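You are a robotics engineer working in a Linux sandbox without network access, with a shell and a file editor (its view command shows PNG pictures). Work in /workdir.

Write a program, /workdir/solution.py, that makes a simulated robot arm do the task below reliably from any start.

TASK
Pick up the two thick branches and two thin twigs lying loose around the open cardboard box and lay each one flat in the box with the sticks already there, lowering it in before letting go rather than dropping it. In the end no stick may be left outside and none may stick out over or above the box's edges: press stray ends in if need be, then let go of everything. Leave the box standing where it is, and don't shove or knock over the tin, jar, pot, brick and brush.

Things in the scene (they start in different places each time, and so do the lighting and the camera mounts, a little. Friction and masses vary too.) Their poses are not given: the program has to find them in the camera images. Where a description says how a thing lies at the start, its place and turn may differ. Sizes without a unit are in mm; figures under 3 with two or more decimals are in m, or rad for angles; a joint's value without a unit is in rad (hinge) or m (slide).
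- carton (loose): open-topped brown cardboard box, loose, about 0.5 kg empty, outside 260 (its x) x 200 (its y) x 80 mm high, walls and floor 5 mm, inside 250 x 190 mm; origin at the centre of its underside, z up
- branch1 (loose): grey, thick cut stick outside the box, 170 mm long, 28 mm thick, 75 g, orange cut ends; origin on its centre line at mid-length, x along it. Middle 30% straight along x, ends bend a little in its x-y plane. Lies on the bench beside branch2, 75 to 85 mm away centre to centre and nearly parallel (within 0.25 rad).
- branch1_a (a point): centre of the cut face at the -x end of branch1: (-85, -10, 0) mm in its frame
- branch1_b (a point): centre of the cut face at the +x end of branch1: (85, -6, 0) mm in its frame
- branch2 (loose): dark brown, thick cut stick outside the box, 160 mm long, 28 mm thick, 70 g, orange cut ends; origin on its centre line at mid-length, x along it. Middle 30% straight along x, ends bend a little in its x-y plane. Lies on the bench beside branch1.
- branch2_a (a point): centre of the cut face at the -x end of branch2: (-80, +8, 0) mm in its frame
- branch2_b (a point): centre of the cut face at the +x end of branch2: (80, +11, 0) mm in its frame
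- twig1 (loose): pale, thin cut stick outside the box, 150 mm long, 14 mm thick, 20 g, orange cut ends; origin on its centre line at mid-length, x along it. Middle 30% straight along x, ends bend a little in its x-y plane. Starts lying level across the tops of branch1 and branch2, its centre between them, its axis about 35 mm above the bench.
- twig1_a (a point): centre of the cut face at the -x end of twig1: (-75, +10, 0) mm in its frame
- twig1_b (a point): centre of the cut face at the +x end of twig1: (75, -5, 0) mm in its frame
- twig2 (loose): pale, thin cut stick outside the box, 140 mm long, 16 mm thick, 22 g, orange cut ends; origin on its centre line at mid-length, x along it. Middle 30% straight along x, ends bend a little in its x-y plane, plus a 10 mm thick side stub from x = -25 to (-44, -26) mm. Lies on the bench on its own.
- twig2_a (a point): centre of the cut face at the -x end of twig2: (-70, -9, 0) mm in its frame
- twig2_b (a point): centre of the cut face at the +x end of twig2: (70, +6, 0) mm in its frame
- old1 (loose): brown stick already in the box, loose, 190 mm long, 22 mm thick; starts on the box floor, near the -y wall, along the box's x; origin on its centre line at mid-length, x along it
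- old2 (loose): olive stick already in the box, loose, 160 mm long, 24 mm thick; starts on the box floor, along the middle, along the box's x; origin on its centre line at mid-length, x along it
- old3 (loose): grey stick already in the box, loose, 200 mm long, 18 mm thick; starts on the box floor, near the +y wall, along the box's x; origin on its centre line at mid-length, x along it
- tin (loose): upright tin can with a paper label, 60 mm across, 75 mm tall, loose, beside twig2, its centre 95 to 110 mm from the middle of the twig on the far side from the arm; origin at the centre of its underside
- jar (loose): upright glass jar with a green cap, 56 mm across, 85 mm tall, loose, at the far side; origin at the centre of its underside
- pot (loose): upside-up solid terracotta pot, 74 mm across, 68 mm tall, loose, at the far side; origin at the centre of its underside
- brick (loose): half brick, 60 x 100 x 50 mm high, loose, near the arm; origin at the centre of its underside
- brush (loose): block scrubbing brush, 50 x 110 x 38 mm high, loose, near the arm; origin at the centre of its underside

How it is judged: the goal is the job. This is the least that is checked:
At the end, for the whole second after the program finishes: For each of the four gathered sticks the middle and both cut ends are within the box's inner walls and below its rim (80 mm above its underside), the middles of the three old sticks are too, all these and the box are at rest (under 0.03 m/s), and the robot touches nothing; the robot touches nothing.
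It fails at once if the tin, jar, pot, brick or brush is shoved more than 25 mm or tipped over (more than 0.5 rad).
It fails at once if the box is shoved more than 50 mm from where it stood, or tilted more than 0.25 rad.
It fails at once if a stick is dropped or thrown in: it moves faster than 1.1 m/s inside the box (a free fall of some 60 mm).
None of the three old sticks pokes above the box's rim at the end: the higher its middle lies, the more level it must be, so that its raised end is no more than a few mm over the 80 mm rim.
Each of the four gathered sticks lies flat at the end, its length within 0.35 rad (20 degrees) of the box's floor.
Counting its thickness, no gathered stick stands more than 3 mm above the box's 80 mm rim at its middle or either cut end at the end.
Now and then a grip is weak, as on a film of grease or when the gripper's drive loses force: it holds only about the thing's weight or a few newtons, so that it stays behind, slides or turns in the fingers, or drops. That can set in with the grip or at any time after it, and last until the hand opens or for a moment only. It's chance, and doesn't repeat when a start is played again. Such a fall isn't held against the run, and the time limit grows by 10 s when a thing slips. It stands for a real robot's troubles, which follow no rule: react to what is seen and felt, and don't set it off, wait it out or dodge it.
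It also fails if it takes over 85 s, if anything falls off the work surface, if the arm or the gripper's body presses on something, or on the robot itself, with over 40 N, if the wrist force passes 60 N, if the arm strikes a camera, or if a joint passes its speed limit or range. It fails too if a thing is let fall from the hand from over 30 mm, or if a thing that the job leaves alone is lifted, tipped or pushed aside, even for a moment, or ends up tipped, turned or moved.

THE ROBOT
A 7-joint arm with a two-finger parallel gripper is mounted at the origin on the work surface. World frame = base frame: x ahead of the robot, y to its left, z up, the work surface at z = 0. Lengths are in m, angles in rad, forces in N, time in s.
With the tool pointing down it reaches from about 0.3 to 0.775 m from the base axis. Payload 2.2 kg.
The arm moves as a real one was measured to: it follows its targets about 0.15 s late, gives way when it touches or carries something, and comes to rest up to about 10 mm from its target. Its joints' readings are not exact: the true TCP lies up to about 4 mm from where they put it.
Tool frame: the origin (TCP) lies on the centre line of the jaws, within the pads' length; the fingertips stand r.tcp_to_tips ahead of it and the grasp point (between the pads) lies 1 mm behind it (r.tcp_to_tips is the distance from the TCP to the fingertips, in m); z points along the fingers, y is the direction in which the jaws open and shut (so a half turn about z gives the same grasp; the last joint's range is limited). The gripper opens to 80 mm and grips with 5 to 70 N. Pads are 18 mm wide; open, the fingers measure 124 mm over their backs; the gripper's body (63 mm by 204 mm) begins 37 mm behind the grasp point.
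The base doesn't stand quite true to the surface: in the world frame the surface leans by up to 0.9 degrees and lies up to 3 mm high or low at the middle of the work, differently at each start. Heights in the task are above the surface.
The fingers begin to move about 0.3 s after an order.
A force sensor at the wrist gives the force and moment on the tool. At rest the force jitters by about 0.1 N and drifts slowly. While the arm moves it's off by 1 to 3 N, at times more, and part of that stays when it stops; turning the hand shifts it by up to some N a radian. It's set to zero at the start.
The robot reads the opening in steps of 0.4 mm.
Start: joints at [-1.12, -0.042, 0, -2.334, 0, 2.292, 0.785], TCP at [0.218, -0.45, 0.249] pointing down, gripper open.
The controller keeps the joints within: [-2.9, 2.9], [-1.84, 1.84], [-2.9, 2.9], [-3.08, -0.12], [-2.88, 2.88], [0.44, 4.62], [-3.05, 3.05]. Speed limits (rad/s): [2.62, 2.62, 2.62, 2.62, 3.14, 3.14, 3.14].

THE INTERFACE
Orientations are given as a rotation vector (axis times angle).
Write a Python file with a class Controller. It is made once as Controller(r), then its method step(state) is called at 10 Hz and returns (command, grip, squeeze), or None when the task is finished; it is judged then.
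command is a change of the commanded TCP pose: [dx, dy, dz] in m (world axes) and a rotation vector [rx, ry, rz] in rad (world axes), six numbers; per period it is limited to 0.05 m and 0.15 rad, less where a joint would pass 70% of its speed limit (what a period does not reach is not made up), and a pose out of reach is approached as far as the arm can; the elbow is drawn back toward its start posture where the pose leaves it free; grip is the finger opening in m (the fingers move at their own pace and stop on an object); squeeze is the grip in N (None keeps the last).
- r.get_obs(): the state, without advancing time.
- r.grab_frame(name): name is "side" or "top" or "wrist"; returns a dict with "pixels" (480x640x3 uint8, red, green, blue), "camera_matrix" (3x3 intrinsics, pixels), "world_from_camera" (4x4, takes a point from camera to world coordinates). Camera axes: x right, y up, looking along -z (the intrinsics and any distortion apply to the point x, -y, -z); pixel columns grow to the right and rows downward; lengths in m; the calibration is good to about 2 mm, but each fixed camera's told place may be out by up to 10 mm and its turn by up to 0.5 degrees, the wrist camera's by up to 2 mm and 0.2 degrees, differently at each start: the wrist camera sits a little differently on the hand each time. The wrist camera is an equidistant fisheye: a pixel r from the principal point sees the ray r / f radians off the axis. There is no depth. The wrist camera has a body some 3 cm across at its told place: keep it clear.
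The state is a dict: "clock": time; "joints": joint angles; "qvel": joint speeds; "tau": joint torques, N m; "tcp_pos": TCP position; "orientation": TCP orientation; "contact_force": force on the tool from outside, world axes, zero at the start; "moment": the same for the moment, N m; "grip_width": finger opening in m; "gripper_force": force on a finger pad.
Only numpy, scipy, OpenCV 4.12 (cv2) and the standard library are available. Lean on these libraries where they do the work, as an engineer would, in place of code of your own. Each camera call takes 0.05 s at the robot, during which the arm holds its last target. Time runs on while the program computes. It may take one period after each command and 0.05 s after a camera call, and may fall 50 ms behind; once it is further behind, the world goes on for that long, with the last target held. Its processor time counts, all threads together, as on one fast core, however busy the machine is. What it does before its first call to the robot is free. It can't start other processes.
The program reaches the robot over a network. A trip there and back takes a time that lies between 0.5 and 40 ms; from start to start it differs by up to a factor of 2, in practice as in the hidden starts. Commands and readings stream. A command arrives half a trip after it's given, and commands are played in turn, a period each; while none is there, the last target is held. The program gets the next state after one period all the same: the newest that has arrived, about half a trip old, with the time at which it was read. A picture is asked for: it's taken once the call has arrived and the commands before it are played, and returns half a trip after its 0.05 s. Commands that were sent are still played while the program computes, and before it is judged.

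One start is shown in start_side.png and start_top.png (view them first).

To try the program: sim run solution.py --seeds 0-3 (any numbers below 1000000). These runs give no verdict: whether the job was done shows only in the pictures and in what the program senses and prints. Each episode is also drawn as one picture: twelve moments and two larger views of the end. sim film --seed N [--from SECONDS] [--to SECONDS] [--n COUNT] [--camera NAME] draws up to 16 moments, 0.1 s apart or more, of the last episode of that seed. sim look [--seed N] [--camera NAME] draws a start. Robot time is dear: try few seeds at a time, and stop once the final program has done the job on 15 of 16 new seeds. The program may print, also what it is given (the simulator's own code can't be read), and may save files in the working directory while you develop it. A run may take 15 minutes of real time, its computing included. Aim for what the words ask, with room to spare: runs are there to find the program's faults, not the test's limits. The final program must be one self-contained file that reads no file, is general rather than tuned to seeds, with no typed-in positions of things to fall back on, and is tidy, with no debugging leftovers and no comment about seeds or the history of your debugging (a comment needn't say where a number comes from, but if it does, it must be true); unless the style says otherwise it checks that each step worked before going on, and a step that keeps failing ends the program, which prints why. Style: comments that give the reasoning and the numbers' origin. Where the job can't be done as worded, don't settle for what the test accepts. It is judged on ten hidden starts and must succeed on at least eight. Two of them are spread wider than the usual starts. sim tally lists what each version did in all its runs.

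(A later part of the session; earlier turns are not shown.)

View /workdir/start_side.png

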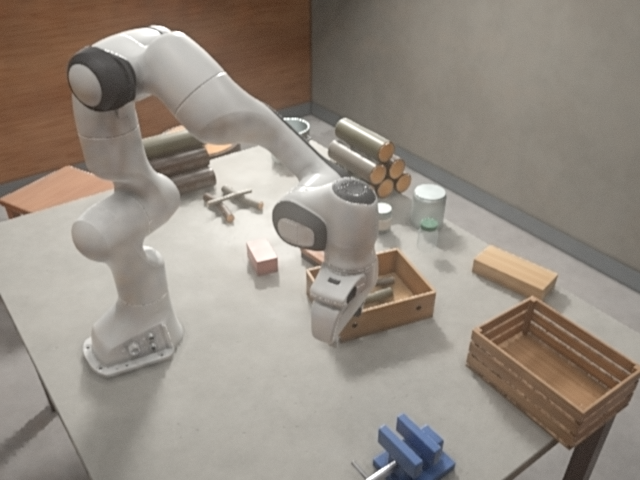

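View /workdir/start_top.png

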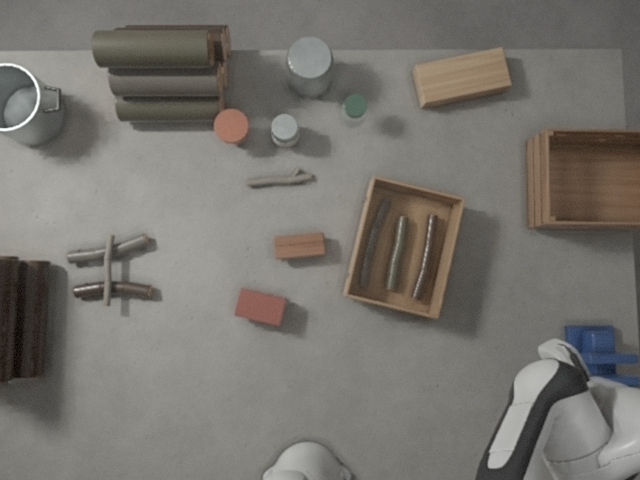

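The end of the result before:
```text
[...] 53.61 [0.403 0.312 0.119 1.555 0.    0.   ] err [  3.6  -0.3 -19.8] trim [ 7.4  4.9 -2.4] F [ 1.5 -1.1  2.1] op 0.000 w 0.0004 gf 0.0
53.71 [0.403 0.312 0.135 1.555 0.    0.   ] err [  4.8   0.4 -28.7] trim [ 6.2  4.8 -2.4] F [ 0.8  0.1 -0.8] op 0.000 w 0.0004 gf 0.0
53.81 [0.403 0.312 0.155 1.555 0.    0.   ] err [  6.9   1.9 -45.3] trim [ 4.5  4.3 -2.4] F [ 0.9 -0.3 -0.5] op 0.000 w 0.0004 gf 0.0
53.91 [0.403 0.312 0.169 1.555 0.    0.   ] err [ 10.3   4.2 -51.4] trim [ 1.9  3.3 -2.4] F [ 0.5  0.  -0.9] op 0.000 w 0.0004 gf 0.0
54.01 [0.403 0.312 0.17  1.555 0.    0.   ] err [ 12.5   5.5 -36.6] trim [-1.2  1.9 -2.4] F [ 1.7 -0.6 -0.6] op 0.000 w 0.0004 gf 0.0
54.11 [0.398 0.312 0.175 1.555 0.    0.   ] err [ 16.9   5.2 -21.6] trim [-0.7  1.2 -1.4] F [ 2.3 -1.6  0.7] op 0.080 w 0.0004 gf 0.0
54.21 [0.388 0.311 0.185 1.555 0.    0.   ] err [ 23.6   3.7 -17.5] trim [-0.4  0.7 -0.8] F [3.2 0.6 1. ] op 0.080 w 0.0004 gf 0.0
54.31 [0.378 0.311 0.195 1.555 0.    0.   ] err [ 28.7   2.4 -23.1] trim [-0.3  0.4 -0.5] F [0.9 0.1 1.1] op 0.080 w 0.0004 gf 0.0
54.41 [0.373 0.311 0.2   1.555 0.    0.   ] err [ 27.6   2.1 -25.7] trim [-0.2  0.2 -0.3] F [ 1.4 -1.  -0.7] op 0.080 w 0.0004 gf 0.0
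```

```bash
cd /workdir; cat > dev/drop.py <<'E'

# development only: open the jaws for a moment while carrying, to exercise the recovery
PLAN = {38185: ('branch1', 0.16), 12470: ('branch2', -0.05), 46975: ('twig1', 0.0), 35882: ('branch1', 0.01),
        18134: ('twig1', 0.2), 33027: ('twig2', -0.04), 52184: ('branch2', 0.03), 26915: ('branch2', 0.10)}
_D = Controller
class Controller(_D):
    left = None
    def inner(s, st):
        o = _D.inner(s, st)
        if o is None: return o
        k = int(abs(REC['frames'][0][0]['world_from_camera'][0, 3]) * 1e7) % 100000
        name, d = PLAN.get(k, (KINDS[k % 4].name, (0.15, 0.04, 0.0, -0.04, -0.08)[k % 5]))
        ahead = np.array(s.arm.pose[:3])
        if s.left is None and s.arm.holding and s.arm.holding.name == name and s.box.outside(ahead) < d + 0.06 and ahead[2] > 0.15:
            s.left = 3; s.say('INJECT drop %s at %.2f' % (name, d))
        if s.left:
            s.left -= 1; return o[0], 0.05, o[2]
        return o
E
mv data/run_* data/old/ ; python3 dev/mk.py dev/drop.py; sim run dev/run.py --seeds 8,12,22,52,45,11,10,29 2>&1 | cut -c1-200
```

```text
seed 8: ran (77.63 s, 4.55 s of it while the program computed)
  peaks (forces smoothed over 0.04 s; joint_speed as a share of its limit): {'wrist_N': 6.23, 'joint_speed': 0.57}
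  printed:
     38.2 s  INJECT drop branch1 at 0.16
     39.3 s  branch1: it slipped from the fingers
     75.8 s  all four sticks lie flat in the box
    rec 38185
seed 12: ran (79.57 s, 5.65 s of it while the program computed)
  peaks (forces smoothed over 0.04 s; joint_speed as a share of its limit): {'wrist_N': 4.35, 'joint_speed': 0.47}
  printed:
     61.8 s  INJECT drop branch2 at -0.05
     62.9 s  branch2: it slipped from the fingers
     65.1 s  twig2 can't be made out; taking it to lie where it was
     77.5 s  branch2: can't find it again; it may lie hidden among the sticks in the box
     77.5 s  giving up: branch2: can't find it again; it may lie hidden among the sticks in the box
    rec 12470
seed 22: stopped at 85.00 s: out of time (85.0 s, 10.06 s of it while the program computed)
  peaks (forces smoothed over 0.04 s; joint_speed as a share of its limit): {'wrist_N': 7.95, 'joint_speed': 0.62}
  printed:
      8.6 s  INJECT drop twig1 at 0.00
      9.7 s  twig1: it slipped from the fingers
     21.3 s  twig1: the jaws didn't shut squarely on it
     51.1 s  twig1: the jaws didn't shut squarely on it
seed 52: ran (67.24 s, 5.31 s of it while the program computed)
  peaks (forces smoothed over 0.04 s; joint_speed as a share of its limit): {'wrist_N': 5.47, 'joint_speed': 0.5}
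  printed:
     39.0 s  INJECT drop branch1 at 0.01
     40.0 s  branch1: it slipped from the fingers
     41.4 s  twig2 can't be made out; taking it to lie where it was
     48.2 s  twig1: it slipped from the fingers
     65.4 s  all four sticks lie flat in the box
    rec 35882
seed 45: ran (78.58 s, 6.77 s of it while the program computed)
  peaks (forces smoothed over 0.04 s; joint_speed as a share of its limit): {'wrist_N': 3.41, 'joint_speed': 0.47}
  printed:
     11.5 s  INJECT drop twig1 at 0.20
     12.6 s  twig1: it slipped from the fingers
     26.1 s  twig2: there was no room to grasp it, so it was pushed aside
     76.5 s  all four sticks lie flat in the box
    rec 18134
seed 11: ran (67.71 s, 3.84 s of it while the program computed)
  peaks (forces smoothed over 0.04 s; joint_speed as a share of its limit): {'wrist_N': 5.19, 'joint_speed': 0.48}
  printed:
     26.0 s  INJECT drop twig2 at -0.04
     27.2 s  twig2: it slipped from the fingers
     35.4 s  branch1: it slipped from the fingers
     65.9 s  all four sticks lie flat in the box
    rec 33027
seed 10: ran (61.29 s, 3.64 s of it while the program computed)
  peaks (forces smoothed over 0.04 s; joint_speed as a share of its limit): {'wrist_N': 10.58, 'joint_speed': 0.56}
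  printed:
     24.7 s  twig2: the grip is weak, gripping again
     56.3 s  INJECT drop branch2 at 0.03
     57.4 s  branch2: it slipped from the fingers
     59.0 s  twig2 can't be made out; taking it to lie where it was
     59.0 s  all four sticks lie flat in the box
    rec 52184
seed 29: stopped at 85.00 s: out of time (85.0 s, 6.95 s of it while the program computed)
  peaks (forces smoothed over 0.04 s; joint_speed as a share of its limit): {'wrist_N': 41.64, 'joint_speed': 0.46}
  printed:
     26.0 s  twig2: there was no room to grasp it, so it was pushed aside
     36.4 s  twig2 has turned in the fingers
     66.9 s  INJECT drop branch2 at 0.10
     68.0 s  branch2: it slipped from the fingers
     73.8 s  branch2: the hand met something on the way down
     81.0 s  branch2: the hand met something on the way down
     83.8 s  twig2 can't be made out; taking it to lie where it was
seed 8 drawn, picture: /workdir/pics/film_128_8.png
seed 10 drawn, picture: /workdir/pics/film_128_10.png
seed 11 drawn, picture: /workdir/pics/film_128_11.png
seed 12 drawn, picture: /workdir/pics/film_128_12.png
seed 22 drawn, picture: /workdir/pics/film_128_22.png
seed 29 drawn, picture: /workdir/pics/film_128_29.png
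seed 45 drawn, picture: /workdir/pics/film_128_45.png
seed 52 drawn, picture: /workdir/pics/film_128_52.png
8 run
```

```bash
cd /workdir; for k in 12470 46975 26915 35882 52184; do echo == $k; sed -n '/INJECT/,$p' data/run_$k.txt | cut -c1-170 | head -40; done; grep -B8 'turned' data/run_26915.txt | cut -c1-170
```

View /workdir/pics/film_128_29.png

```text
== 12470
 61.8 *** INJECT drop branch2 at -0.05
 62.9 *** branch2: it slipped from the fingers
 65.1 refit_stick[0.07s] twig1 [ 0.498 -0.349  0.041] sl0.07 hd1.74 up0.99 sc-0.09
 65.1 refit_stick[0.08s] twig2 [ 0.553 -0.353  0.058] sl0.10 hd2.10 up-0.40 sc-0.35
 65.1 refit_stick[0.07s] branch1 [ 0.434 -0.359  0.04 ] sl0.05 hd-1.57 up0.94 sc0.78
 65.1 find_sticks[0.22s] twig1 [ 0.482 -0.341  0.052] sl0.05 hd1.42 up0.02 sc0.63
 65.1 find_sticks[0.25s] 
 65.1 *** twig2 can't be made out; taking it to lie where it was
 65.1 find_sticks[0.67s] 
 72.4 find_sticks[0.74s] 
 77.5 find_sticks[0.80s] 
 77.5 *** branch2: can't find it again; it may lie hidden among the sticks in the box
 77.5 *** giving up: branch2: can't find it again; it may lie hidden among the sticks in the box
== 46975
  8.6 *** INJECT drop twig1 at 0.00
  9.4 fit_box[0.02s] Box(pos=array([0.46 , 0.282, 0.   ]), yaw=np.float64(0.09743926935797366)) ; 0.7901841480205121
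  9.4 fit_held[0.16s] twig1 [ 0.003  0.001 -0.001] sl0.04 hd0.10 up-1.00 sc-0.11
  9.4 plan_place[0.04s] [ 0.471  0.283  0.036 -1.224 -0.008  0.06 ]
  9.7 *** twig1: it slipped from the fingers
 11.5 find_sticks[1.29s] twig1 [0.489 0.221 0.044] sl0.37 hd0.10 up0.68 sc0.76
 11.5 plan_grasp[1.06s] pose [0.458 0.195 0.058 0.036 0.057 0.   ] open 0.078 held twig1 [ 0.033 -0.003  0.011] sl0.31 hd-0.07 up-0.69 sc0.00
 15.4 refit_stick[0.04s] twig1 [0.485 0.219 0.057] sl0.37 hd0.08 up0.70 sc0.78
 15.4 plan_grasp[0.99s] pose [0.461 0.205 0.068 0.132 0.308 0.   ] open 0.059 held twig1 [ 0.028 -0.003  0.003] sl0.06 hd-0.06 up-0.73 sc0.00
 21.3 *** twig1: the jaws didn't shut squarely on it
 23.6 find_sticks[1.38s] twig1 [0.453 0.293 0.031] sl0.05 hd0.30 up-0.79 sc0.72
 26.1 find_sticks[0.14s] twig2 [0.65  0.045 0.012] sl0.00 hd1.11 up1.00 sc0.97
 26.1 plan_grasp[0.05s] pose [ 0.654  0.051  0.014  0.255 -0.25   0.   ] open 0.060 held twig2 [-0.007  0.     0.   ] sl0.25 hd-0.11 up-0.97 sc0.00
 27.0 refit_stick[0.02s] twig2 [0.649 0.045 0.009] sl0.01 hd1.11 up1.00 sc0.96
 27.0 plan_grasp[0.05s] pose [ 0.653  0.051  0.011  0.255 -0.25   0.   ] open 0.060 held twig2 [-0.007 -0.     0.   ] sl0.24 hd-0.11 up-0.97 sc0.00
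 32.1 plan_place[0.22s] [ 0.494  0.279  0.04  -1.283 -0.241  0.18 ]
 34.1 fit_box[0.01s] Box(pos=array([0.458, 0.299, 0.001]), yaw=np.float64(0.10796843488949437)) ; 0.9459204795873719
 34.1 fit_held[0.02s] twig2 [-0.004 -0.     0.001] sl0.29 hd-0.11 up-0.95 sc0.89
 34.1 plan_place[0.23s] [ 0.466  0.304  0.056  1.564 -0.293  0.   ]
 42.4 refit_stick[0.08s] twig1 [0.452 0.292 0.031] sl0.03 hd0.28 up-0.13 sc0.59
 42.4 find_sticks[0.22s] twig2 [0.477 0.302 0.036] sl0.05 hd1.65 up0.21 sc0.88
 42.4 find_sticks[0.40s] twig1 [0.488 0.253 0.048] sl0.42 hd-0.13 up0.75 sc0.67
 42.4 plan_grasp[0.54s] pose [ 0.443  0.259  0.068  0.162  0.473 -0.1  ] open 0.043 held twig1 [ 0.049 -0.003 -0.003] sl0.06 hd-0.07 up-0.78 sc0.00
 45.3 refit_stick[0.05s] twig1 [0.482 0.247 0.064] sl0.43 hd-0.01 up0.76 sc0.76
 45.3 plan_grasp[0.28s] pose [0.463 0.223 0.072 0.027 0.404 0.   ] open 0.078 held twig1 [ 0.021 -0.001 -0.001] sl0.02 hd0.03 up-0.83 sc0.00
 51.1 *** twig1: the jaws didn't shut squarely on it
 53.6 refit_stick[0.08s] twig2 [0.475 0.322 0.031] sl0.18 hd1.57 up-0.34 sc0.76
 53.6 find_sticks[0.63s] 
 55.4 refit_stick[0.03s] twig2 [0.476 0.329 0.035] sl0.05 hd1.62 up-0.17 sc0.83
 55.4 find_sticks[0.56s] twig1 [0.456 0.316 0.031] sl0.04 hd-2.88 up-0.59 sc0.70
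 55.4 plan_grasp[0.04s] pose [ 0.553 -0.186  0.011 -0.498  0.     0.   ] open 0.048 held branch1 [0. 0. 0.] sl0.00 hd3.12 up-1.00 sc0.00
 57.7 refit_stick[0.02s] branch1 [ 0.553 -0.188  0.011] sl0.01 hd2.67 up1.00 sc0.92
 57.7 plan_grasp[0.04s] pose [ 0.553 -0.188  0.011 -0.498  0.     0.   ] open 0.048 held branch1 [0. 0. 0.] sl0.01 hd3.12 up-1.00 sc0.00
 61.7 plan_place[0.26s] [ 0.538  0.307  0.045  1.505 -0.012 -0.24 ]
 64.6 fit_box[0.02s] Box(pos=array([0.46 , 0.319, 0.   ]), yaw=np.float64(0.08086273253593493)) ; 0.6609295339290637
 64.6 fit_held[0.02s] branch1 [-0.003 -0.    -0.001] sl0.01 hd3.12 up-1.00 sc0.90
 64.6 plan_place[0.25s] [0.405 0.317 0.058 1.63  0.007 0.   ]
 70.4 refit_stick[0.04s] twig2 [0.478 0.328 0.035] sl0.04 hd1.64 up0.13 sc0.87
 70.4 refit_stick[0.08s] twig1 [0.453 0.318 0.038] sl0.01 hd-2.91 up-0.85 sc0.54
 70.4 find_sticks[0.27s] branch1 [0.393 0.314 0.043] sl0.01 hd-1.50 up0.58 sc0.87
== 26915
 66.9 *** INJECT drop branch2 at 0.10
 68.0 *** branch2: it slipped from the fingers
 70.1 refit_stick[0.03s] twig1 [ 0.535 -0.29   0.044] sl0.02 hd-1.65 up0.17 sc0.96
 70.1 refit_stick[0.03s] twig2 [ 0.498 -0.286  0.045] sl0.01 hd1.40 up0.31 sc0.89
 70.1 refit_stick[0.03s] branch1 [ 0.405 -0.271  0.025] sl0.01 hd1.43 up-0.62 sc0.86
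 70.1 find_sticks[0.50s] branch2 [ 0.437 -0.13   0.016] sl0.02 hd-2.91 up-0.98 sc0.76
 70.1 plan_grasp[0.24s] pose [ 0.47  -0.12   0.016  1.137  0.25   0.   ] open 0.077 held branch2 [-0.034 -0.003  0.008] sl0.23 hd-2.98 up0.95 sc0.00
 71.8 refit_stick[0.04s] branch2 [ 0.441 -0.136 -0.006] sl0.03 hd-2.88 up-0.98 sc0.80
 71.8 plan_grasp[0.23s] pose [ 0.494 -0.116 -0.006  1.173  0.     0.   ] open 0.077 held branch2 [-0.056 -0.003 -0.   ] sl0.03 hd-2.98 up0.98 sc0.00
 73.8 *** branch2: the hand met something on the way down
 76.4 find_sticks[0.61s] branch2 [ 0.437 -0.132  0.004] sl0.17 hd-2.95 up-0.96 sc0.71
 76.4 plan_grasp[0.30s] pose [ 0.484 -0.118 -0.003  1.102  0.131  0.   ] open 0.077 held branch2 [-0.049 -0.003 -0.001] sl0.04 hd-2.99 up0.96 sc0.00
 78.0 refit_stick[0.02s] branch2 [ 0.439 -0.138 -0.01 ] sl0.17 hd-2.94 up-0.96 sc0.82
 78.0 plan_grasp[0.32s] pose [ 0.479 -0.126 -0.016  1.107  0.382  0.   ] open 0.077 held branch2 [-0.041 -0.003  0.01 ] sl0.20 hd-2.98 up0.93 sc0.00
 81.0 *** branch2: the hand met something on the way down
== 35882
 39.0 *** INJECT drop branch1 at 0.01
 40.0 *** branch1: it slipped from the fingers
 41.4 refit_stick[0.08s] twig1 [0.454 0.39  0.027] sl0.22 hd1.31 up0.90 sc-0.03
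 41.4 refit_stick[0.08s] twig2 [0.482 0.387 0.043] sl0.24 hd-1.64 up0.25 sc-0.15
 41.4 find_sticks[0.28s] twig1 [0.472 0.368 0.033] sl0.35 hd2.03 up0.36 sc0.69
 41.4 find_sticks[0.21s] 
 41.4 *** twig2 can't be made out; taking it to lie where it was
 41.4 find_sticks[0.68s] branch1 [0.55  0.359 0.024] sl0.12 hd-2.15 up0.31 sc0.91
 41.4 plan_grasp[0.07s] pose [ 0.461  0.371  0.033  1.315 -0.256  0.   ] open 0.080 held twig1 [0. 0. 0.] sl0.09 hd0.04 up-0.37 sc0.00
 43.4 refit_stick[0.05s] twig1 [0.474 0.368 0.042] sl0.37 hd2.02 up0.35 sc0.77
 43.4 plan_grasp[0.08s] pose [ 0.463  0.371  0.042  1.305 -0.275  0.   ] open 0.080 held twig1 [0. 0. 0.] sl0.09 hd0.04 up-0.36 sc0.00
 48.2 *** twig1: it slipped from the fingers
 50.5 refit_stick[0.08s] twig2 [0.483 0.369 0.039] sl0.04 hd-1.63 up-0.26 sc0.26
 50.5 refit_stick[0.07s] branch1 [0.541 0.364 0.024] sl0.06 hd-2.17 up-0.84 sc0.26
 50.5 find_sticks[0.33s] twig2 [0.47  0.374 0.033] sl0.23 hd-1.84 up-0.10 sc0.85
 50.5 find_sticks[0.25s] branch1 [0.536 0.369 0.021] sl0.02 hd-2.41 up0.92 sc0.90
 50.5 find_sticks[0.59s] twig1 [0.396 0.375 0.014] sl0.01 hd2.25 up1.00 sc0.87
 50.5 plan_grasp[0.02s] pose [ 0.601 -0.19   0.006  2.54   0.     0.   ] open 0.054 held branch2 [0. 0. 0.] sl0.00 hd3.12 up-1.00 sc0.00
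 53.7 refit_stick[0.02s] branch2 [ 0.607 -0.197  0.008] sl0.02 hd-0.84 up1.00 sc0.94
 53.7 plan_grasp[0.02s] pose [ 0.603 -0.192  0.007  2.534  0.     0.   ] open 0.054 held branch2 [-0.007 -0.    -0.   ] sl0.02 hd3.12 up-1.00 sc0.00
 57.9 plan_place[0.05s] [ 0.4    0.409  0.047  1.256 -0.018  0.12 ]
 60.0 fit_box[0.01s] Box(pos=array([0.46 , 0.384, 0.003]), yaw=np.float64(-0.2945474760532808)) ; 0.8927661100320348
 60.0 fit_held[0.14s] branch2 [-0.003 -0.001 -0.005] sl0.12 hd-2.88 up-0.57 sc0.90
 60.0 plan_place[0.06s] [ 0.407  0.404  0.043  1.539 -0.115  0.18 ]
 65.4 refit_stick[0.08s] twig2 [0.475 0.374 0.033] sl0.22 hd-1.95 up-0.06 sc0.84
 65.4 refit_stick[0.02s] branch1 [0.536 0.369 0.021] sl0.00 hd-2.41 up0.96 sc0.88
 65.4 refit_stick[0.06s] twig1 [0.396 0.376 0.013] sl0.00 hd2.26 up0.99 sc0.75
 65.4 find_sticks[0.31s] branch2 [0.429 0.397 0.043] sl0.10 hd-1.85 up0.15 sc0.90
 65.4 *** all four sticks lie flat in the box
== 52184
 56.3 *** INJECT drop branch2 at 0.03
 57.4 *** branch2: it slipped from the fingers
 59.0 refit_stick[0.06s] twig1 [ 0.524 -0.295  0.03 ] sl0.28 hd-1.83 up0.11 sc-0.23
 59.0 refit_stick[0.06s] twig2 [ 0.475 -0.28   0.035] sl0.24 hd1.28 up0.96 sc0.21
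 59.0 refit_stick[0.06s] branch1 [ 0.385 -0.265  0.022] sl0.01 hd1.35 up-0.99 sc0.79
 59.0 find_sticks[0.21s] twig1 [ 0.599 -0.332  0.009] sl0.08 hd-1.78 up0.42 sc0.77
 59.0 find_sticks[0.07s] 
 59.0 *** twig2 can't be made out; taking it to lie where it was
 59.0 find_sticks[0.58s] branch2 [ 0.44  -0.306  0.042] sl0.05 hd-0.40 up0.26 sc0.60
 59.0 *** all four sticks lie flat in the box
 28.6 find_sticks[0.81s] twig2 [ 0.505 -0.072  0.018] sl0.02 hd2.57 up0.81 sc0.89
 28.6 plan_grasp[0.06s] pose [ 0.505 -0.072  0.018  1.985 -0.25   0.   ] open 0.049 held twig2 [0. 0. 0.] sl0.23 hd-0.09 up-0.77 sc0.00
 30.4 refit_stick[0.02s] twig2 [ 0.507 -0.072  0.018] sl0.03 hd2.57 up0.81 sc0.92
 30.4 plan_grasp[0.05s] pose [ 0.507 -0.072  0.018  1.985 -0.25   0.   ] open 0.049 held twig2 [0. 0. 0.] sl0.22 hd-0.09 up-0.78 sc0.00
 35.1 plan_place[0.04s] [ 0.489 -0.286  0.048  1.346 -0.22   0.18 ]
 36.4 fit_box[0.01s] Box(pos=array([ 0.51 , -0.289,  0.009]), yaw=np.float64(-0.13753453019698483)) ; 0.8108288072652097
 36.4 fit_held[0.15s] twig2 [-0.003  0.    -0.003] sl0.45 hd-0.17 up-0.69 sc0.85
 36.4 plan_place[0.05s] [ 0.49  -0.282  0.047  1.26  -0.3    0.24 ]
 36.4 *** twig2 has turned in the fingers
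```

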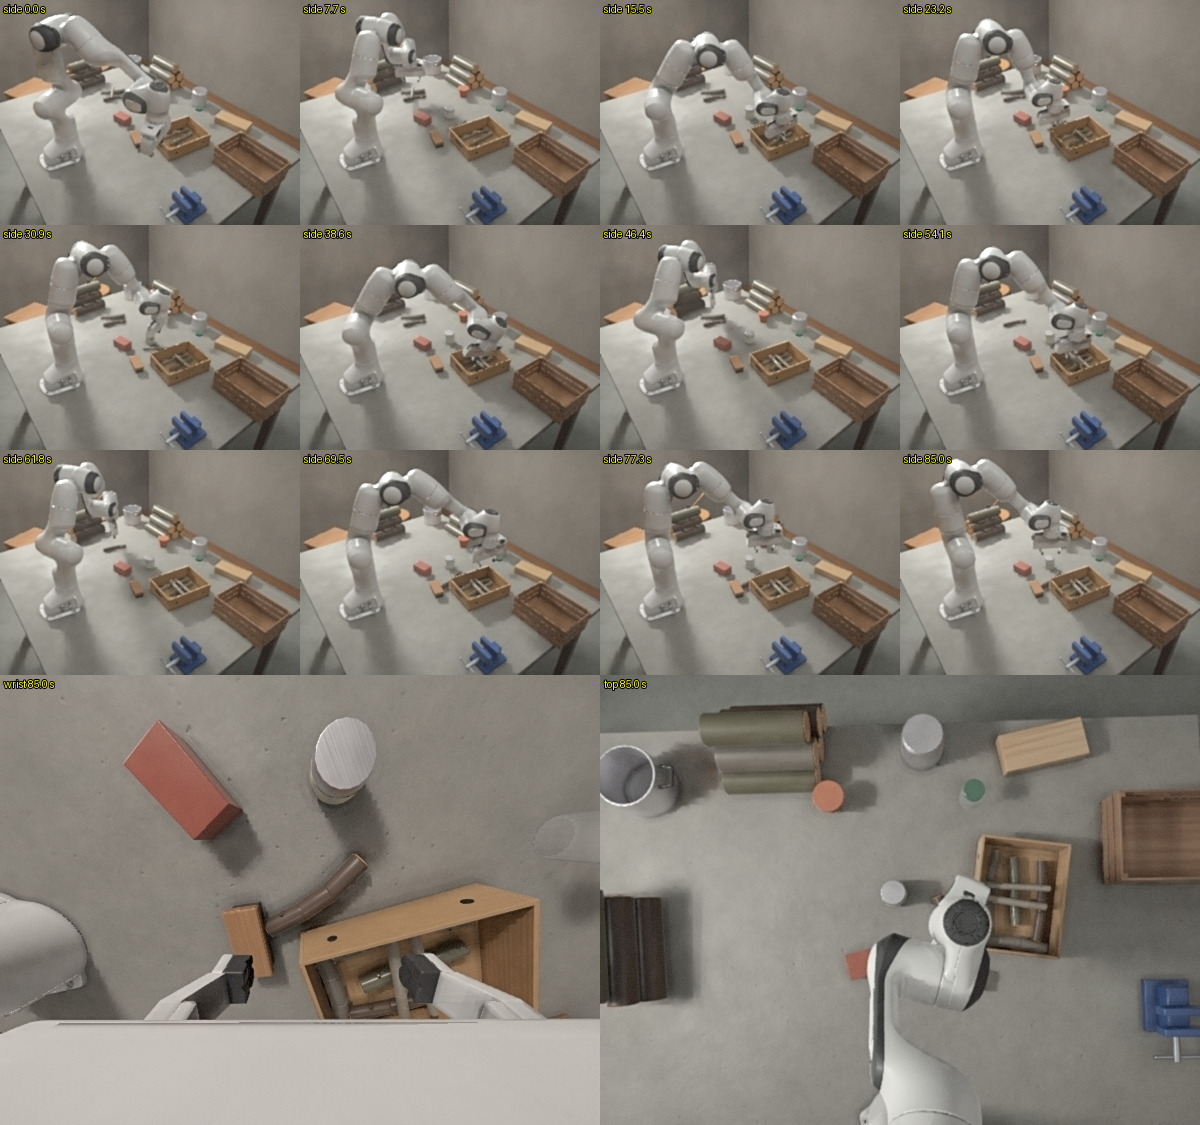

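```bash
cd /workdir/dev; python3 - <<'E'
from lib import *
ims=[]
for k,ts in (('12470',(65.1,72.4)),('46975',(11.5,15.4,23.6,42.4,45.3)),('35882',(41.4,50.5,65.4)),('52184',(59.0,)),('33027',(0,))):
    R=load(k)
    for T in ts:
        if T==0: T=[c[3] for c in R['calls'] if c[3]>27.3][0]
        cs=[c for c in R['calls'] if abs(c[3]-T)<.06 and c[0] in('refit_stick','find_sticks')]
        v=de(R,cs[0][1][0][0])
        for name,a,o,t in cs:
            o=de(R,o)
            for s in (o if isinstance(o,list) else [o]):
                if s.score>.55: draw(v,s)
        cv2.putText(v.im,'%s %.1f'%(k,T),(5,470),0,0.8,(0,255,255),2); ims.append(v.im)
mosaic(ims,3)
E
```

View /workdir/pics/c.png

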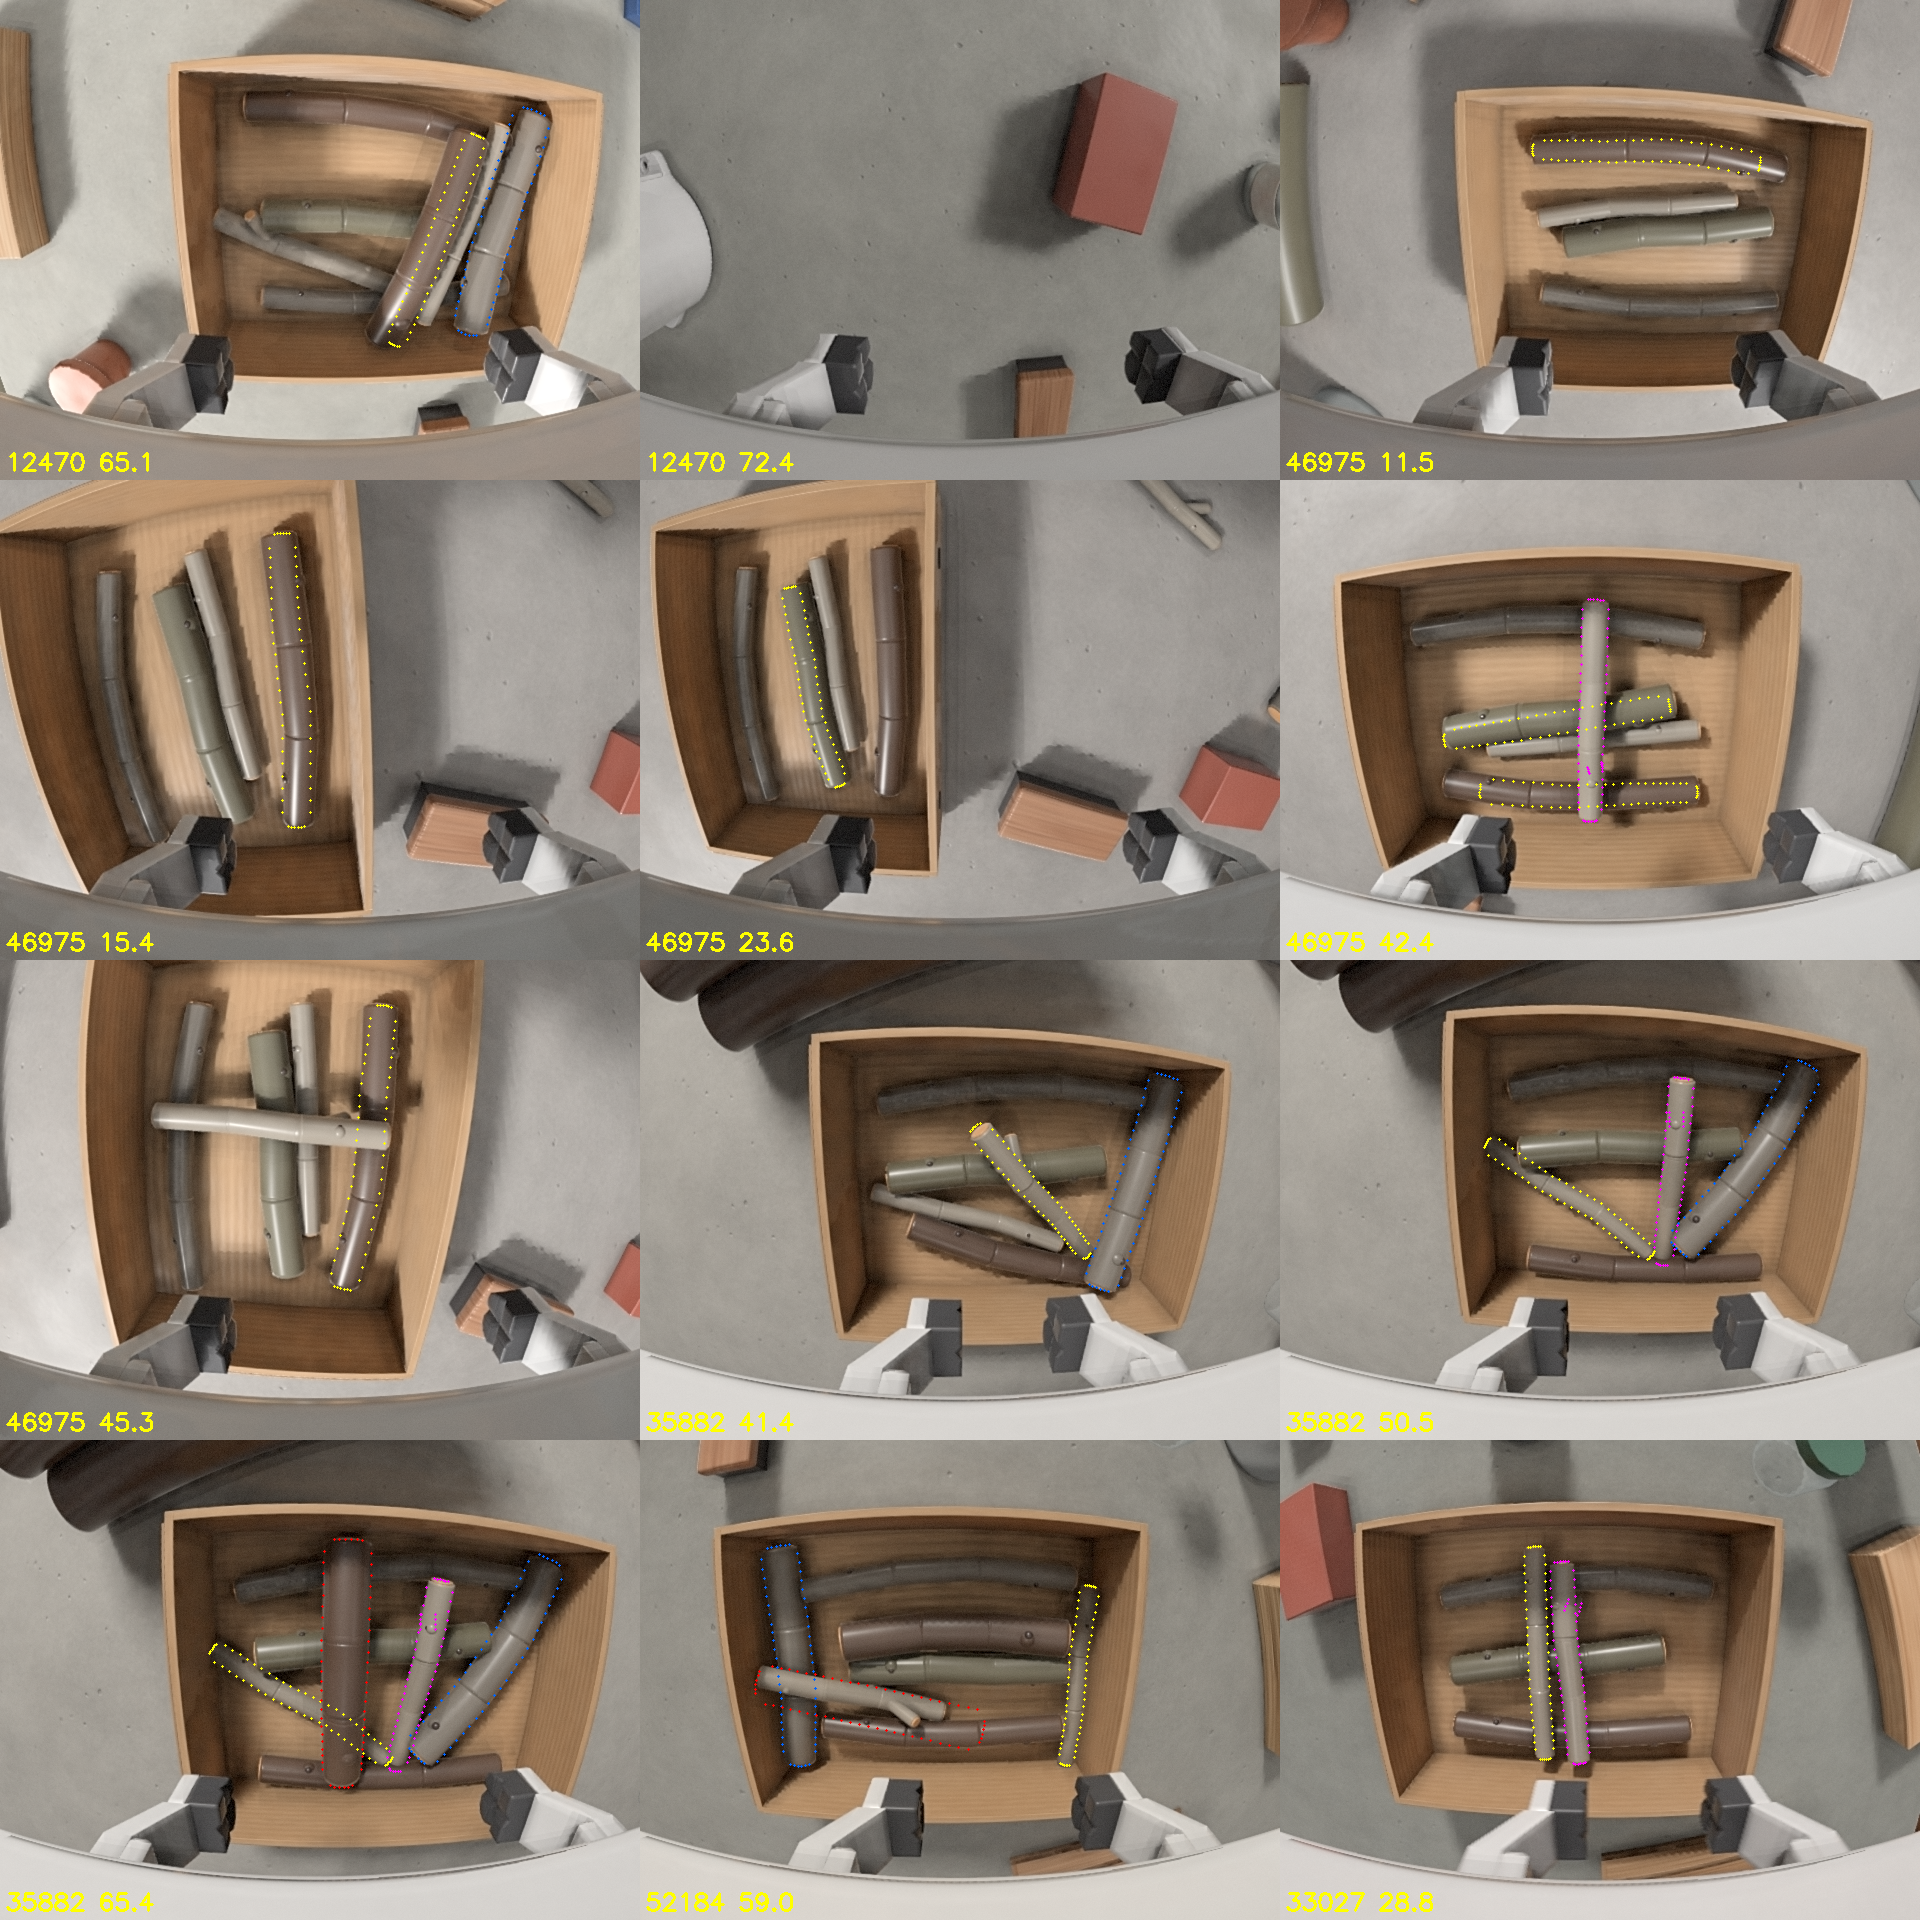

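```bash
cd /workdir && cat > /tmp/e.py <<'E'
from ed import Ed
e=Ed()
e.between('''    def could_be_old''','''

# ---------------------------------------------------------------- the hand's shape''','''    def needed_score(self, stick):
        """How well a laid or fallen stick must fit the pictures to be believed.

        Other sticks in the box can score up to 0.78 for it. Such fits lie along the box, as the
        old sticks do, or slope to make up for the wrong size.
        """
        inside = self.outside(stick.spine()).max() < 0
        along = abs(wrap(heading(stick.direction()) - self.yaw, np.pi)) < 0.6
        return 0.81 if inside and (along or not self.holds(stick)) else 0.65
''')
e.rep('''    def plan_gap(self''','''    def no_lower_than(self, level, eye):
        """The stick, brought towards `eye` as far as it takes to lie wholly above `level`."""
        sunk = max(0, level + self.kind.radius - self.spine()[:21, 2].min())
        return replace(self, pos=self.pos + sunk * (eye - self.pos) / (eye - self.pos)[2])

    def plan_gap(self''')
e.rep("fallen, expected=None, plausible=lambda stick: True):","fallen, needed, expected=None):")
e.rep('''two views to measure. `expected` narrows the search to
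    the surroundings of a pose, and `plausible` can rule fits out.''','''two views to measure. `needed` gives the score that a
    fit must reach, and `expected` narrows the search to the surroundings of a pose.''')
e.rep("rough = sorted(filter(plausible, rough), key=lambda s: -s.score)","rough = sorted((s for s in rough if needed(s) < 1), key=lambda s: -s.score)")
e.rep('''        needed = GOOD_FIT
        if not fallen:
            # Twig2 lies on its own, and measures 0.85 or more; on other sticks it gets up to 0.75.
            needed = 0.78 if kind is TWIG2 else 0.68
''','''        if not fallen:
''')
e.rep("f.score > needed and is_new(f) and plausible(f)]","f.score > needed(f) and is_new(f)]")
e.between("        def plausible(stick):   # not seen","            self.sticks[stick.kind] = stick\n            self.scene.register",'''        def needed(stick):
            if np.linalg.norm(stick.pos[:2] - xy) > 0.13 or self.box.outside(stick.pos) < 0.02:
                return np.inf   # seen too far aside to trust, or one of the old sticks
            # Twig2 lies on its own and scores 0.85 or more; twig1 can score 0.75 in its place.
            return 0.78 if stick.kind is TWIG2 else 0.68

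        centre = np.r_[xy, self.bench_z(xy)]
        for stick in find_sticks([self.look()], centre, kinds, known, False, needed):
''')
e.rep('''        for stick in find_sticks(views, np.r_[xy, self.bench_z(xy)], kinds, self.others(kind), True,
                                 None, lambda s: not self.box.could_be_old(s)):
''','''        for stick in find_sticks(views, np.r_[xy, self.bench_z(xy)], kinds, self.others(kind), True,
                                 self.box.needed_score):
''')
e.between("                if fit.score > 0.7 and not any","            if not found:",'''                taken = any(fit.same_as(s, views[0].eye) for s in self.sticks.values())
                if fit.score > max(0.7, self.box.needed_score(fit)) and not taken:
                    self.sticks[stick.kind] = fit
                else:
                    unsure.append(stick)
        for stick in unsure:
            query = (views, stick.pos - [0, 0, 0.025], [stick.kind], self.others(stick.kind), True,
                     self.box.needed_score)
            found = find_sticks(*query, stick) or find_sticks(*query)
''')
e.rep('''        stick = refit_stick([self.look()], stick, LYING)
        if stick.score < GOOD_FIT:
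            raise Retry("it isn't where it was seen")
''','''        view = self.look()
        stick = refit_stick([view], stick, LYING)
        if stick.score < GOOD_FIT:
            raise Retry("it isn't where it was seen")
        # One view tells depth by size only, so a hidden end can put a stick below the bench.
        stick = stick.no_lower_than(self.bench_z(stick.pos[:2]) - 0.007, view.eye)
''')
e.rep('''            free = ((fixed.min(-1) > 0.005) & (swing.min(-1) > 0)
''','''            # Jaws that shut across a wall would drag the box.
            shutting = np.concatenate([finger_points(2 * kind.radius + gap) for gap in (0, 0.03)])
            shutting = box.distance(carry_points(shutting, pos[i], tool_axes(poses[i])))
            shutting[opening[i] < 2 * kind.radius + 0.03, len(spread):] = 1
            free = ((fixed.min(-1) > 0.005) & (swing.min(-1) > 0) & (shutting.min(-1) > 0.004)
''')
e.rep('''    def stick_sites(self, view):
        """Places in a top picture that look like a stick on the bench, the likeliest first."""
        image = np.clip(view.plan(view.tint, BENCH, 0.015) / 0.1, -0.1, 1.2)
        bars = [bar for thick in (False, True)
                for bar in find_bars(image, BENCH, thick, self.bare, 6)]
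        return [xy for _, xy, _ in sorted(bars, key=lambda bar: -bar[0])]
''','''    def stick_sites(self, tint):
        """Places in a top picture that look like a stick on the bench, the likeliest first."""
        image = np.clip(self.view.plan(tint, BENCH, 0.015) / 0.1, -0.1, 1.2)
        bars = [bar for thick in (False, True)
                for bar in find_bars(image, BENCH, thick, self.bare, 6)]
        return [xy for _, xy, _ in sorted(bars, key=lambda bar: -bar[0])]

    def new_sites(self, view):
        """The same for what has turned up since the first picture, as the arm would place it."""
        return [xy + self.offset(xy) for xy in self.stick_sites(view.tint - np.maximum(self.view.tint, 0))]
''')
e.rep("self.sites = self.stick_sites(view)","self.sites = self.stick_sites(view.tint)")
e.rep('''        sites = [p + self.scene.offset(p) for p in self.scene.stick_sites(View(self.r.grab_frame("top")))]
''','''        sites = self.scene.new_sites(View(self.r.grab_frame("top")))
''')
e.save()
E
PYTHONPATH=dev python3 /tmp/e.py
python3 - <<'E'
import sys; sys.path.insert(0,'/workdir/dev')
from ed import Ed
e=Ed()
e.between("            fingers = finger_points(0.0) + opening[i","            swing = np.concatenate","""            hand = np.concatenate([carry_points(p, pos[i], tool_axes(poses[i]))
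                                   for p in (BODY, fingers(opening[i]))], 1)
""")
e.between("            shutting = np.concatenate([finger_points","            free = ((fixed","""            shutting = np.concatenate([fingers(k * opening[i] + (1 - k) * 2 * kind.radius)
                                       for k in (0, 0.5)], 1)
            shutting = box.distance(carry_points(shutting, pos[i], tool_axes(poses[i])))
""")
e.rep("""    def swung(i, share):""","""    def fingers(openings):
        return shut + openings[:, None, None] * spread

    def swung(i, share):""")
e.rep("    spread = finger_points(1.0) - finger_points(0.0)\n","    shut, spread = finger_points(0.0), finger_points(1.0) - finger_points(0.0)\n")
e.save()
E
cd dev; cat > d5.py <<'E'
# false scores: look for each kind that is NOT in the box in the inspection views; and true ones after drops
from lib import *
for f in sorted(glob.glob('/workdir/data/run_*.pkl')+glob.glob('/workdir/data/old/run_[123]*.pkl')):
    R=pickle.load(open(f,'rb')); box=None; seen=set(); n=0
    for name,a,o,t in R['calls']:
        if name=='fit_box': box=de(R,o)[0]
        if name=='find_sticks' and a[4] and len(a)>5 and a[5] and n<1:
            a=de(R,a); known=a[3]+de(R,o); inbox=[s.kind for s in known if box.outside(s.pos)<0]; n+=1
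            out=[]
            for k in KINDS:
                if k in inbox: continue
                for s in find_sticks(a[0],box.pos,[k],known,True,lambda s:.5): out.append('%s %.2f/%.2f z%.3f sl%.2f'%(k.name,s.score,box.needed_score(s),s.pos[2]-box.pos[2],s.slope()))
            print(f[14:],t,out)
E
python3 d5.py
python3 - <<'E'
from lib import *
for k,ts in (('12470',(65.1,)),('46975',(11.5,23.6,42.4)),('35882',(41.4,50.5)),('52184',(59.0,))):
    R=load(k); box=[de(R,c[2])[0] for c in R['calls'] if c[0]=='fit_box'][0]
    for T in ts:
        v=de(R,[c for c in R['calls'] if abs(c[3]-T)<.06 and c[0] in('refit_stick','find_sticks')][0][1][0])
        print(k,T,[short(s)+' /%.2f'%box.needed_score(s) for s in find_sticks(v,box.pos,list(KINDS),[],True,box.needed_score)])
R=load('12470'); sc=Scene(View(R['frames'][0][0]))
for fr,h,t in R['frames'][1:]:
    if h is None and t<77: 
        v=View(fr); image = np.clip(sc.view.plan(v.tint-np.maximum(sc.view.tint,0), BENCH, 0.015) / 0.1, -0.1, 1.2)
        print(t,[(round(b[0],2),b[1]) for th in (0,1) for b in find_bars(image,BENCH,th,sc.bare,6)])
        image = np.clip(sc.view.plan(sc.view.tint, BENCH, 0.015) / 0.1, -0.1, 1.2)
        print([(round(b[0],2),b[1]) for th in (0,1) for b in find_bars(image,BENCH,th,sc.bare,6)])
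E
```

```text
old/run_12470.pkl 18.3917 ['twig2 0.68/0.81 z0.007 sl0.26', 'branch1 0.60/0.81 z0.017 sl0.10', 'branch2 0.63/0.81 z0.010 sl0.15']
old/run_18134.pkl 17.8667 ['twig2 0.72/0.81 z-0.002 sl0.27', 'branch1 0.64/0.81 z0.014 sl0.24', 'branch2 0.70/0.81 z0.006 sl0.17']
old/run_26915.pkl 18.7417 ['twig2 0.68/0.81 z0.016 sl0.03', 'branch1 0.59/0.65 z-0.065 sl0.09', 'branch2 0.63/0.81 z-0.027 sl0.35']
old/run_29190.pkl 18.1083 ['twig2 0.80/0.81 z0.022 sl0.09', 'branch1 0.73/0.81 z0.030 sl0.09', 'branch2 0.78/0.81 z0.029 sl0.38']
old/run_33027.pkl 18.375 ['twig2 0.70/0.81 z0.050 sl0.41', 'branch1 0.65/0.65 z-0.070 sl0.21', 'branch2 0.62/0.81 z-0.064 sl0.11']
old/run_35882.pkl 16.5083 ['twig2 0.73/0.81 z0.010 sl0.23']
old/run_39026.pkl 18.8333 ['twig2 0.72/0.81 z0.003 sl0.27', 'branch1 0.69/0.81 z0.008 sl0.15', 'branch2 0.68/0.81 z0.001 sl0.03']
run_12470.pkl 18.7667 ['twig2 0.68/0.81 z0.007 sl0.25', 'branch1 0.59/0.81 z0.037 sl0.12', 'branch2 0.60/0.81 z0.014 sl0.11']
run_18134.pkl 43.2583 ['branch1 0.71/0.81 z0.015 sl0.03', 'branch2 0.75/0.81 z0.015 sl0.27']
run_26915.pkl 19.0083 ['twig2 0.68/0.81 z0.018 sl0.01', 'branch1 0.61/0.65 z-0.065 sl0.10', 'branch2 0.65/0.81 z-0.016 sl0.39']
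run_33027.pkl 18.7667 ['twig2 0.68/0.81 z0.044 sl0.32', 'branch1 0.79/0.81 z0.043 sl0.09', 'branch2 0.60/0.81 z-0.054 sl0.06']
run_35882.pkl 17.1 ['twig2 0.75/0.81 z0.010 sl0.25']
run_38185.pkl 16.4167 ['twig2 0.66/0.81 z0.023 sl0.09', 'branch1 0.61/0.65 z-0.084 sl0.19', 'branch2 0.75/0.81 z0.015 sl0.03']
run_46975.pkl 42.4167 ['twig1 0.65/0.81 z0.058 sl0.19', 'branch1 0.56/0.81 z0.033 sl0.40', 'branch2 0.58/0.81 z0.028 sl0.25']
run_52184.pkl 18.175 ['twig2 0.79/0.81 z0.003 sl0.19']
12470 65.1 ['twig1 [ 0.555 -0.415  0.021] sl0.14 hd0.07 up0.61 sc0.85 /0.81', 'branch2 [ 0.472 -0.337  0.026] sl0.17 hd1.50 up-0.25 sc0.67 /0.65']
46975 11.5 ['twig2 [0.503 0.225 0.005] sl0.31 hd0.14 up-0.08 sc0.85 /0.81']
46975 23.6 []
46975 42.4 ['twig2 [0.477 0.302 0.035] sl0.05 hd-1.49 up0.13 sc0.89 /0.65']
35882 41.4 ['branch1 [0.55  0.359 0.024] sl0.12 hd-2.15 up0.31 sc0.92 /0.65']
35882 50.5 ['twig2 [0.47  0.376 0.034] sl0.26 hd-1.84 up-0.03 sc0.81 /0.65']
52184 59.0 ['twig2 [ 0.427 -0.299  0.029] sl0.27 hd2.64 up-0.21 sc0.90 /0.81', 'branch1 [ 0.385 -0.265  0.022] sl0.01 hd1.35 up-0.99 sc0.78 /0.65']
69.8333 [(np.float32(0.18), array([ 0.212, -0.72 ])), (np.float32(0.17), array([0.208, 0.412])), (np.float32(0.13), array([ 0.352, -0.26 ])), (np.float32(0.24), array([ 0.152, -0.648])), (np.float32(0.23), array([0.224, 0.416])), (np.float32(0.16), array([ 0.352, -0.26 ])), (np.float32(0.16), array([ 0.656, -0.356])), (np.float32(0.14), array([ 0.66, -0.38])), (np.float32(0.13), array([ 0.412, -0.232]))]
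[(np.float32(0.68), array([0.448, 0.4  ])), (np.float32(0.6), array([0.484, 0.124])), (np.float32(0.58), array([0.512, 0.344])), (np.float32(0.44), array([0.42 , 0.296])), (np.float32(0.44), array([0.392, 0.356])), (np.float32(0.36), array([0.512, 0.048])), (np.float32(0.84), array([0.492, 0.36 ])), (np.float32(0.72), array([0.432, 0.416])), (np.float32(0.64), array([0.496, 0.092])), (np.float32(0.61), array([0.42 , 0.296])), (np.float32(0.46), array([0.392, 0.356])), (np.float32(0.37), array([0.372, 0.364]))]
```

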